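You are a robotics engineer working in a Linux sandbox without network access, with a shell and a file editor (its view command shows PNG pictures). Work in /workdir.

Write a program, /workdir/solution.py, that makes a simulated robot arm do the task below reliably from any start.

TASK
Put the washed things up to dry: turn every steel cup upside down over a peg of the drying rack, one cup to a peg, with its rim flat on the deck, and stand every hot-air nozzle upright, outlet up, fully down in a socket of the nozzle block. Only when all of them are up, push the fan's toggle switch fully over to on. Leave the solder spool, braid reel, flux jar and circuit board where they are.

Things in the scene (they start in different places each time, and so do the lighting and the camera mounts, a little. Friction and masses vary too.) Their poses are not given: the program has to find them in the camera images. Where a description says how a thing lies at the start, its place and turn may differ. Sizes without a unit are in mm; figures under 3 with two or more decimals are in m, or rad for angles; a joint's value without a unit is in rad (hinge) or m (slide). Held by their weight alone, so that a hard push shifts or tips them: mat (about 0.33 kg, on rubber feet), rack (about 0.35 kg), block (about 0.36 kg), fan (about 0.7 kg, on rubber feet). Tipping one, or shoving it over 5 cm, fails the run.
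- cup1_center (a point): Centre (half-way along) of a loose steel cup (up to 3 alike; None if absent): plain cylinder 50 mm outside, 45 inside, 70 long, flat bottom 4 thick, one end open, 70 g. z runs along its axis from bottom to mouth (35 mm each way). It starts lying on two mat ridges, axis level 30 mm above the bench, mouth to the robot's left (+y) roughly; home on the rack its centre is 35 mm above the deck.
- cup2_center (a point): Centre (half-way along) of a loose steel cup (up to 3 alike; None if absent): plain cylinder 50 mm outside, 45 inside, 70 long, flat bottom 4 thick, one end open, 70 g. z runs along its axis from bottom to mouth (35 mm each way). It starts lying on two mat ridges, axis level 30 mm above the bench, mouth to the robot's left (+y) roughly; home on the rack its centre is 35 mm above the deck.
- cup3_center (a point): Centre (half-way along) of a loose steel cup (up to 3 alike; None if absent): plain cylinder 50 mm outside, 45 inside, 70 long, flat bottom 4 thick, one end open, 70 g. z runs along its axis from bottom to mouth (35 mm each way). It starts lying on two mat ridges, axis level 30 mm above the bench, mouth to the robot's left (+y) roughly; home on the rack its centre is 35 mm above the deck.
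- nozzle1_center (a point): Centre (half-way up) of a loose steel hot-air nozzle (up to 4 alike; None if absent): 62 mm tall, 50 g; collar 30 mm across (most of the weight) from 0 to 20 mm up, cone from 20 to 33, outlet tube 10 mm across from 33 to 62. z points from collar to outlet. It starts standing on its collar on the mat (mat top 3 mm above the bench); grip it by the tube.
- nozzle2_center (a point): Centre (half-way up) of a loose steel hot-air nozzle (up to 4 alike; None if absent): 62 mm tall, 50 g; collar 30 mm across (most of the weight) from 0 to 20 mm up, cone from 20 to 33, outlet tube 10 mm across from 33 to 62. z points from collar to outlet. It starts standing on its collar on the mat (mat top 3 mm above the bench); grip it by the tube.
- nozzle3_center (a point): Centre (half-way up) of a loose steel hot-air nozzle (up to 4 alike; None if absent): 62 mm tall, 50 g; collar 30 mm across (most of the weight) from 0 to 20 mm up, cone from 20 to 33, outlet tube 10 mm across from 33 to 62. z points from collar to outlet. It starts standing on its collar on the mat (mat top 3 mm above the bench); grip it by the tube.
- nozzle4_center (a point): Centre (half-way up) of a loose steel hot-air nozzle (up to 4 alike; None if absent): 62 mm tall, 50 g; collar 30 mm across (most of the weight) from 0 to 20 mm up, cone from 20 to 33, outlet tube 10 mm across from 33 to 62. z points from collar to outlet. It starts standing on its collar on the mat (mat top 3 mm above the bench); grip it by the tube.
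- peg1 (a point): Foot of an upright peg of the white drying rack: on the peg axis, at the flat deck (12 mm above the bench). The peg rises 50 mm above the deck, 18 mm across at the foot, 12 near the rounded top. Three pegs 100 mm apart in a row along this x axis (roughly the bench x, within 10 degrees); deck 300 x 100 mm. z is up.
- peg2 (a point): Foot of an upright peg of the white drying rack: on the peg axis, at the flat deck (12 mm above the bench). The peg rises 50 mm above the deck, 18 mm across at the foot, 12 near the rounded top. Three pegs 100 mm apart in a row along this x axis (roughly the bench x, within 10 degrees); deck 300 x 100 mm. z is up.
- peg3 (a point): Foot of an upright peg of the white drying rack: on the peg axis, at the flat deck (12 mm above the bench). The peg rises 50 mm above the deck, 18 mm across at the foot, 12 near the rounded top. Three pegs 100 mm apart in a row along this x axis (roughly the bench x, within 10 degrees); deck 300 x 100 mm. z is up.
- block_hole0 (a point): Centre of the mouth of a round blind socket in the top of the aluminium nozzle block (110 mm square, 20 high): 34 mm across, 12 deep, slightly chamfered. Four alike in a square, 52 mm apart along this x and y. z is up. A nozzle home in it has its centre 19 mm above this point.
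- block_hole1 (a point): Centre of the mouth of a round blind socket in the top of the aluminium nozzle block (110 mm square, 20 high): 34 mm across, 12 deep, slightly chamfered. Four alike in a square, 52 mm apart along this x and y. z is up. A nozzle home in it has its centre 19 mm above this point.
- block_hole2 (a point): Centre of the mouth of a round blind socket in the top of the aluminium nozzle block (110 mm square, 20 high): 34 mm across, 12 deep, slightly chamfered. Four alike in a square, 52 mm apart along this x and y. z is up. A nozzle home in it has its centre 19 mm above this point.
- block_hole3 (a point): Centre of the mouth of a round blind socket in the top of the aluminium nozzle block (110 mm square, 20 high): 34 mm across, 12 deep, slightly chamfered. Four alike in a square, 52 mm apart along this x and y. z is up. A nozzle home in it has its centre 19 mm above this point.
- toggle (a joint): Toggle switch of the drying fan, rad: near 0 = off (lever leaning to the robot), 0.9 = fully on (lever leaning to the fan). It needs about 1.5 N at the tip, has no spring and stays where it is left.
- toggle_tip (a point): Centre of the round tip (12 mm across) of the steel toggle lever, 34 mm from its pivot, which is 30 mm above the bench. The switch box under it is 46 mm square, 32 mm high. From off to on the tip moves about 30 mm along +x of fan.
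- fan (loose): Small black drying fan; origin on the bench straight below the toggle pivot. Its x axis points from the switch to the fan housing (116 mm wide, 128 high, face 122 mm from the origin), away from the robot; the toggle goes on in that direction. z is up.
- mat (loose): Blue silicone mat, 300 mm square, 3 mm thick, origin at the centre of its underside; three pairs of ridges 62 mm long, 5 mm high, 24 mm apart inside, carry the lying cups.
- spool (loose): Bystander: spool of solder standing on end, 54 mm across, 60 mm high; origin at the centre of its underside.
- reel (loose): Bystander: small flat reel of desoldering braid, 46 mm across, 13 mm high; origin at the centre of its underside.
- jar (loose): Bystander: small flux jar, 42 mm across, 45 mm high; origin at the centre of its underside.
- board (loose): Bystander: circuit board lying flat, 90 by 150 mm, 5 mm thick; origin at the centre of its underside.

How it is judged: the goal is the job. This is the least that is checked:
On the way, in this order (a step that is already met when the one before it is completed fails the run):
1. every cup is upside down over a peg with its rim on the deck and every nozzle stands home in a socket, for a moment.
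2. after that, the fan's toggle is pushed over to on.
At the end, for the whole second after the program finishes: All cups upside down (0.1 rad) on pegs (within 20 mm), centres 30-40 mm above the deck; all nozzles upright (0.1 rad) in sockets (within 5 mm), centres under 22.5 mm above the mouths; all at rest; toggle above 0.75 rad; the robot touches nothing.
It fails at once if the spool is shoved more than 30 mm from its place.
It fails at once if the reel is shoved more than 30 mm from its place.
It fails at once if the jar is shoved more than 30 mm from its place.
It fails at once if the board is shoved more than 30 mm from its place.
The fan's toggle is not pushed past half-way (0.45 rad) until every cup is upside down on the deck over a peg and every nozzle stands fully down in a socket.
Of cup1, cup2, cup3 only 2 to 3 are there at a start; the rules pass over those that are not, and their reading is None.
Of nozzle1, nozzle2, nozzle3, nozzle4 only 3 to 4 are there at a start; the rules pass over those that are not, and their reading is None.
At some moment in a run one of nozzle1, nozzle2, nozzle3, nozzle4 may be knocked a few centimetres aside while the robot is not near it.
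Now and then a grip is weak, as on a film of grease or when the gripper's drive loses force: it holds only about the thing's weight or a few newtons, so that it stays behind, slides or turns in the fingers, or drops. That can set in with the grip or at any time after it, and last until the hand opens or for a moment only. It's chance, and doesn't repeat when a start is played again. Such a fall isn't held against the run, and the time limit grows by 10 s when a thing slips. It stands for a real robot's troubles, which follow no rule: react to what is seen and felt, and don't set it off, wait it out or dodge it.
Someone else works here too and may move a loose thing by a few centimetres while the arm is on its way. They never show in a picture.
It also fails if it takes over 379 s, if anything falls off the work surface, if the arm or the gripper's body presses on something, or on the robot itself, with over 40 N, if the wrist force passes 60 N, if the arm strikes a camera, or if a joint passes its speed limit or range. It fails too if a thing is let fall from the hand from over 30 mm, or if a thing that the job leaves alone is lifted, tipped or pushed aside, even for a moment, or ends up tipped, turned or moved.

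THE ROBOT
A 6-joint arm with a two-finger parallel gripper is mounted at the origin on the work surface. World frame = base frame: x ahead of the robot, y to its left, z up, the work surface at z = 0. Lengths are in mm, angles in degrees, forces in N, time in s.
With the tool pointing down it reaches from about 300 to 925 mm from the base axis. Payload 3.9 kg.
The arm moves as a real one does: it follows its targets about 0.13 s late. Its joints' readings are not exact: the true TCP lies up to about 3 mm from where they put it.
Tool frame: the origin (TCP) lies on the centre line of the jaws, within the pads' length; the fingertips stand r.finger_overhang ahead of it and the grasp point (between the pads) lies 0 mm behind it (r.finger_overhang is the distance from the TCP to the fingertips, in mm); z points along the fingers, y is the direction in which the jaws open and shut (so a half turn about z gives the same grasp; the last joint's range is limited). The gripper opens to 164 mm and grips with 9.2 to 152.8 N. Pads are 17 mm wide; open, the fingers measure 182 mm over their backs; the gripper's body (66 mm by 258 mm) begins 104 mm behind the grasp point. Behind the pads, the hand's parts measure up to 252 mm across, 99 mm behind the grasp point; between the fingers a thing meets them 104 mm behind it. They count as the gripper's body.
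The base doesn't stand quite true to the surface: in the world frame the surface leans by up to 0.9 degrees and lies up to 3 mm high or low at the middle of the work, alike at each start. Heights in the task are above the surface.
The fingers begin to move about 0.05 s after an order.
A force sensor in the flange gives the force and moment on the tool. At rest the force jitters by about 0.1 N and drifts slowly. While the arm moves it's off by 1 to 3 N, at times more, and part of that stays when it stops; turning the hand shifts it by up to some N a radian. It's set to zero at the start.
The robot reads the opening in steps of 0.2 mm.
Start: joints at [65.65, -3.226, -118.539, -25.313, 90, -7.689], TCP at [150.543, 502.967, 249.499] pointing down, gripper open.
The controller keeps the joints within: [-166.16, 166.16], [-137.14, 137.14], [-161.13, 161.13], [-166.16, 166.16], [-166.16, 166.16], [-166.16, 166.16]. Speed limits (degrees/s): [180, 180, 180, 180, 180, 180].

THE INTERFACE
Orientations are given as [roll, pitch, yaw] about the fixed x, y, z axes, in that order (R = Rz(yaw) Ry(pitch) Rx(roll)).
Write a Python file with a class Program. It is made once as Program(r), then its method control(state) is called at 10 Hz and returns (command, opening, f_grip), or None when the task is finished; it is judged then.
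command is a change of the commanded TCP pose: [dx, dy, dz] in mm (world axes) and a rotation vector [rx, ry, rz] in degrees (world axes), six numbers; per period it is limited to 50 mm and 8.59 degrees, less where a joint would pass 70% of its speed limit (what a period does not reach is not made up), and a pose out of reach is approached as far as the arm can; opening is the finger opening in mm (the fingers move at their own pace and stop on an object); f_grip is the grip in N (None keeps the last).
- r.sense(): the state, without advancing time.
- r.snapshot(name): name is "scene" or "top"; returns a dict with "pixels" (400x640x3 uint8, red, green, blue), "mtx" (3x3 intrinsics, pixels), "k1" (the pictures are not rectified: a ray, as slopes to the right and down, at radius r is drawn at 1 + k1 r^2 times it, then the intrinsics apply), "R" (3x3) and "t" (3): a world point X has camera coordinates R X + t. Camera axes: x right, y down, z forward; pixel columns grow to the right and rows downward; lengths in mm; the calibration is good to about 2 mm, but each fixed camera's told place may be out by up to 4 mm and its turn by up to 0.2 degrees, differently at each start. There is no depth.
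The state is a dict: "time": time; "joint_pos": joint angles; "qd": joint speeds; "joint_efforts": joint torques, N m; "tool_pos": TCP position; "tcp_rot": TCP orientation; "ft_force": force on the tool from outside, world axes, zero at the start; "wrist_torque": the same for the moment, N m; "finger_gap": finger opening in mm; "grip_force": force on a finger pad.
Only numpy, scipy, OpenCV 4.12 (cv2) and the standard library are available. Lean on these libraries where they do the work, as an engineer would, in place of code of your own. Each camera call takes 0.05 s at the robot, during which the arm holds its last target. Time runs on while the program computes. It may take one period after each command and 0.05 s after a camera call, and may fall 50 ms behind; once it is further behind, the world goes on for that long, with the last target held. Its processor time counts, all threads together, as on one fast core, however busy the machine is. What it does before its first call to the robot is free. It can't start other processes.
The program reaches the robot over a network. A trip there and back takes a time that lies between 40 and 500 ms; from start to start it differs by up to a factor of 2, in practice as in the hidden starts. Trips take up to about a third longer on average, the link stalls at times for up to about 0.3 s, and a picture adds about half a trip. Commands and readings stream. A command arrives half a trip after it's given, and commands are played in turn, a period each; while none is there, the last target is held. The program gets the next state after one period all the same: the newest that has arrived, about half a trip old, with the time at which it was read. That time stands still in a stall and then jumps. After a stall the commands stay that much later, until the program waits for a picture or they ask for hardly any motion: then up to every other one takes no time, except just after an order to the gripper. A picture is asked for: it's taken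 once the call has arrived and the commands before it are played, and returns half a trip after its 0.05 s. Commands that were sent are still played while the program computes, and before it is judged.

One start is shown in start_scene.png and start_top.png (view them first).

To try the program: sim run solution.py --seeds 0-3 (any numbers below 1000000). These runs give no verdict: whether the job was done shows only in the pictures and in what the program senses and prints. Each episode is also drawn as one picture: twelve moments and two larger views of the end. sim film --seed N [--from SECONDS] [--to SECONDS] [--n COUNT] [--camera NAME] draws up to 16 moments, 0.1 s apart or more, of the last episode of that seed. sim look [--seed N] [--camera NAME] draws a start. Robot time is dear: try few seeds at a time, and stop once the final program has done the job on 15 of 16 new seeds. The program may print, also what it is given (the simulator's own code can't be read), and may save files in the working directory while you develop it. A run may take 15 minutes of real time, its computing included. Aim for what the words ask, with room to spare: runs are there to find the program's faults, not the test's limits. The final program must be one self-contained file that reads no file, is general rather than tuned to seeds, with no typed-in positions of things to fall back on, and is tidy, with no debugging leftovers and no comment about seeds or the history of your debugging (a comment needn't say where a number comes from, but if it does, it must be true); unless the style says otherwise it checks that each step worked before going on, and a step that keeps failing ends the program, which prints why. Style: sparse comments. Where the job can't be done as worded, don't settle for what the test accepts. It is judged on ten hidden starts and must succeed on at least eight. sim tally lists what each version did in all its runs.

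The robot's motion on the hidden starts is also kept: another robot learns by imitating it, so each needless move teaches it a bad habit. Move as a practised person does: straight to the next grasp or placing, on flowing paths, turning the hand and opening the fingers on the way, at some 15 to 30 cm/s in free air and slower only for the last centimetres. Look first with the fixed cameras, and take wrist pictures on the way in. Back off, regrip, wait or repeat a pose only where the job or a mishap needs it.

View /workdir/start_scene.png

View /workdir/start_top.png

```bash
cd /workdir; ls -la; sim --help; sim run --help; sim look --help; sim film --help; nproc; python3 -V; python3 -c "import scipy,numpy;print(scipy.__version__,numpy.__version__)"
```

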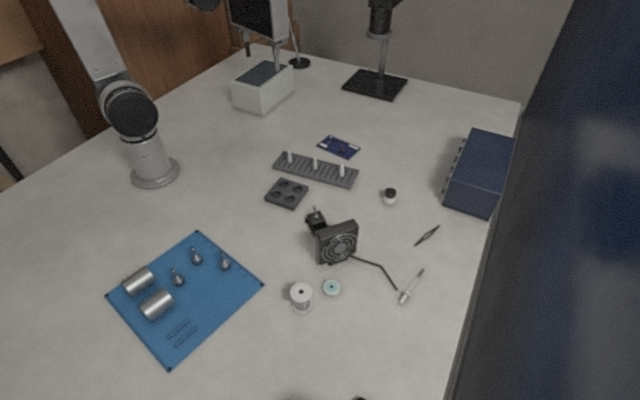

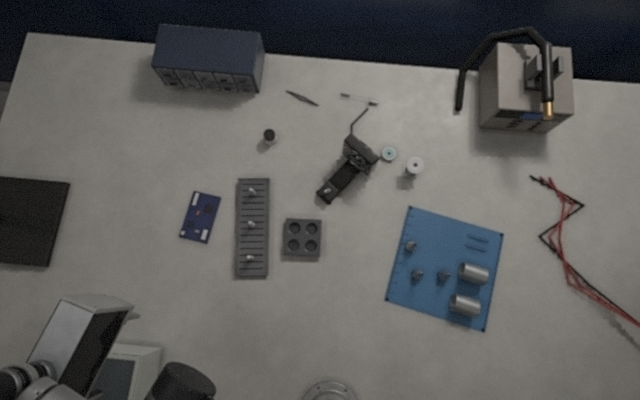

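```text
total 660
drwxr-xr-x  3 agent agent   4096 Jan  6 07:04 .
drwxr-xr-x 23 root  root    4096 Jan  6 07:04 ..
drwxr-xr-x  2 agent agent   4096 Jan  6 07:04 pics
-rw-r--r--  1 agent agent 340175 Jan  1  1970 start_scene.png
-rw-r--r--  1 agent agent 318582 Jan  1  1970 start_top.png
usage: sim [-h] {run,look,film,tally} ...

positional arguments:
  {run,look,film,tally}

options:
  -h, --help            show this help message and exit
usage: sim run [-h] [--seeds SEEDS] [--film] program

positional arguments:
  program

options:
  -h, --help     show this help message and exit
  --seeds SEEDS
  --film
usage: sim look [-h] [--seed SEED] [--camera CAMERA]

options:
  -h, --help       show this help message and exit
  --seed SEED
  --camera CAMERA
usage: sim film [-h] [--seed SEED] [--from START] [--to STOP] [--n N]
                [--camera CAMERA]

options:
  -h, --help       show this help message and exit
  --seed SEED
  --from START
  --to STOP
  --n N
  --camera CAMERA
4
Python 3.13.15
1.16.1 2.3.5
```

```bash
cd /workdir; mkdir -p dev data; cat > dev/grab.py <<'E'
import numpy as np, pickle, time, os
class Program:
    def __init__(s, r):
        s.r=r
        print([a for a in dir(r) if not a.startswith('_')], r.finger_overhang)
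    def control(s, st):
        print(st)
        out={}
        for n in ('top','scene'):
            out[n]=[s.r.snapshot(n) for i in range(3)]
            print({k:v for k,v in out[n][0].items() if k!='pixels'})
        print(s.r.sense()['time'])
        k=len([f for f in os.listdir('/workdir/data') if f.startswith('g')])
        pickle.dump(out,open('/workdir/data/g%d_%d.pkl'%(k,os.getpid()),'wb'))
        return None
E
time sim run dev/grab.py --seeds 0-1; ls data pics; sim look --seed 2; sim look --seed 3 --camera top
```

```text
seed 0: ran (3.88 s)
  peaks (forces smoothed over 0.04 s; joint_speed as a share of its limit): {'wrist_N': 0.04, 'joint_speed': 0.0}
  printed:
    ['PlanningError', 'finger_overhang', 'sense', 'snapshot'] 11.0
    {'time': 0.0, 'joint_pos': array([  65.64780801,   -3.22270265, -118.53962177,  -25.28826351,
             90.00019731,   -7.69336109]), 'qd': array([ 0.05345598, -0.06083266, -0.04174139, -0.01856011, -0.06891428,
            0.00044294]), 'joint_efforts': array([ 1.02006782e-01, -3.11224865e+01,  3.32747067e+01, -7.86118520e+00,
           -9.42086764e-03,  2.11116588e-02]), 'tool_pos': array([150.50342513, 502.84143882, 249.37065935]), 'tcp_rot': array([-1.79995968e+02,  2.83712602e-02,  7.33411700e+01]), 'ft_force': array([0., 0., 0.]), 'wrist_torque': array([-5.33934054e-05, -7.51262272e-04,  4.54446361e-04]), 'grip_force': 0.0, 'finger_gap': 164.052}
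    {'mtx': array([[384.93476336,   0.        , 319.95791764],
           [  0.        , 384.93476336, 193.50943058],
           [  0.        ,   0.        ,   1.        ]]), 'k1': 0.015939034631548075, 'R': array([[-0.02239533, -0.99974227,  0.00372048],
           [-0.97257437,  0.02092467, -0.23164899],
           [ 0.23151144, -0.0088063 , -0.97279232]]), 't': array([  79.02940632,  600.3923044 , 1068.68560346])}
    {'mtx': array([[357.06068234,   0.        , 316.22075015],
           [  0.        , 357.06068234, 199.22339022],
           [  0.        ,   0.        ,   1.        ]]), 'k1': -0.012904188413955749, 'R': array([[ 0.87768444,  0.47923785, -0.00104762],
           [ 0.34837898, -0.63952534, -0.68530243],
           [-0.32909284,  0.60111432, -0.72825784]]), 't': array([-557.88149974, -113.66663822, 1304.53964006])}
    2.45
seed 1: ran (3.56 s)
  peaks (forces smoothed over 0.04 s; joint_speed as a share of its limit): {'wrist_N': 0.04, 'joint_speed': 0.0}
  printed:
    ['PlanningError', 'finger_overhang', 'sense', 'snapshot'] 11.0
    {'time': 0.0, 'joint_pos': array([  65.64979352,   -3.22088302, -118.54239074,  -25.29023987,
             90.00075819,   -7.6881093 ]), 'qd': array([-0.01147844, -0.01505842, -0.02789199,  0.01661239,  0.11177795,
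            0.08237526]), 'joint_efforts': array([  0.11340771, -31.19142788,  33.30072756,  -7.85337751,
             0.04867572,   0.04904081]), 'tool_pos': array([150.47834923, 502.83673668, 249.33552804]), 'tcp_rot': array([-1.79995066e+02,  3.08853499e-02,  7.33379039e+01]), 'ft_force': array([0., 0., 0.]), 'wrist_torque': array([0.00870756, 0.0058047 , 0.0032811 ]), 'grip_force': 0.0, 'finger_gap': 164.052}
    {'mtx': array([[384.93476336,   0.        , 319.95791764],
           [  0.        , 384.93476336, 193.50943058],
           [  0.        ,   0.        ,   1.        ]]), 'k1': 0.015939034631548075, 'R': array([[-0.03822593, -0.999265  , -0.0028717 ],
           [-0.97032284,  0.03780515, -0.23883961],
           [ 0.23877262, -0.00634339, -0.97105479]]), 't': array([ 101.55012466,  597.21901003, 1089.56887405])}
    {'mtx': array([[357.06068234,   0.        , 316.22075015],
           [  0.        , 357.06068234, 199.22339022],
           [  0.        ,   0.        ,   1.        ]]), 'k1': -0.012904188413955749, 'R': array([[ 0.88236728,  0.47053617,  0.00486891],
           [ 0.33245143, -0.61603606, -0.71412577],
           [-0.33302258,  0.63173989, -0.70000048]]), 't': array([-563.77510394,  -99.71455703, 1290.99843901])}
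    2.1583
2 run
data:
g0_867.pkl
g1_864.pkl

pics:
picture: /workdir/pics/look_1.png
picture: /workdir/pics/look_2.png

real	0m4.803s
user	0m0.027s
sys	0m0.000s
```

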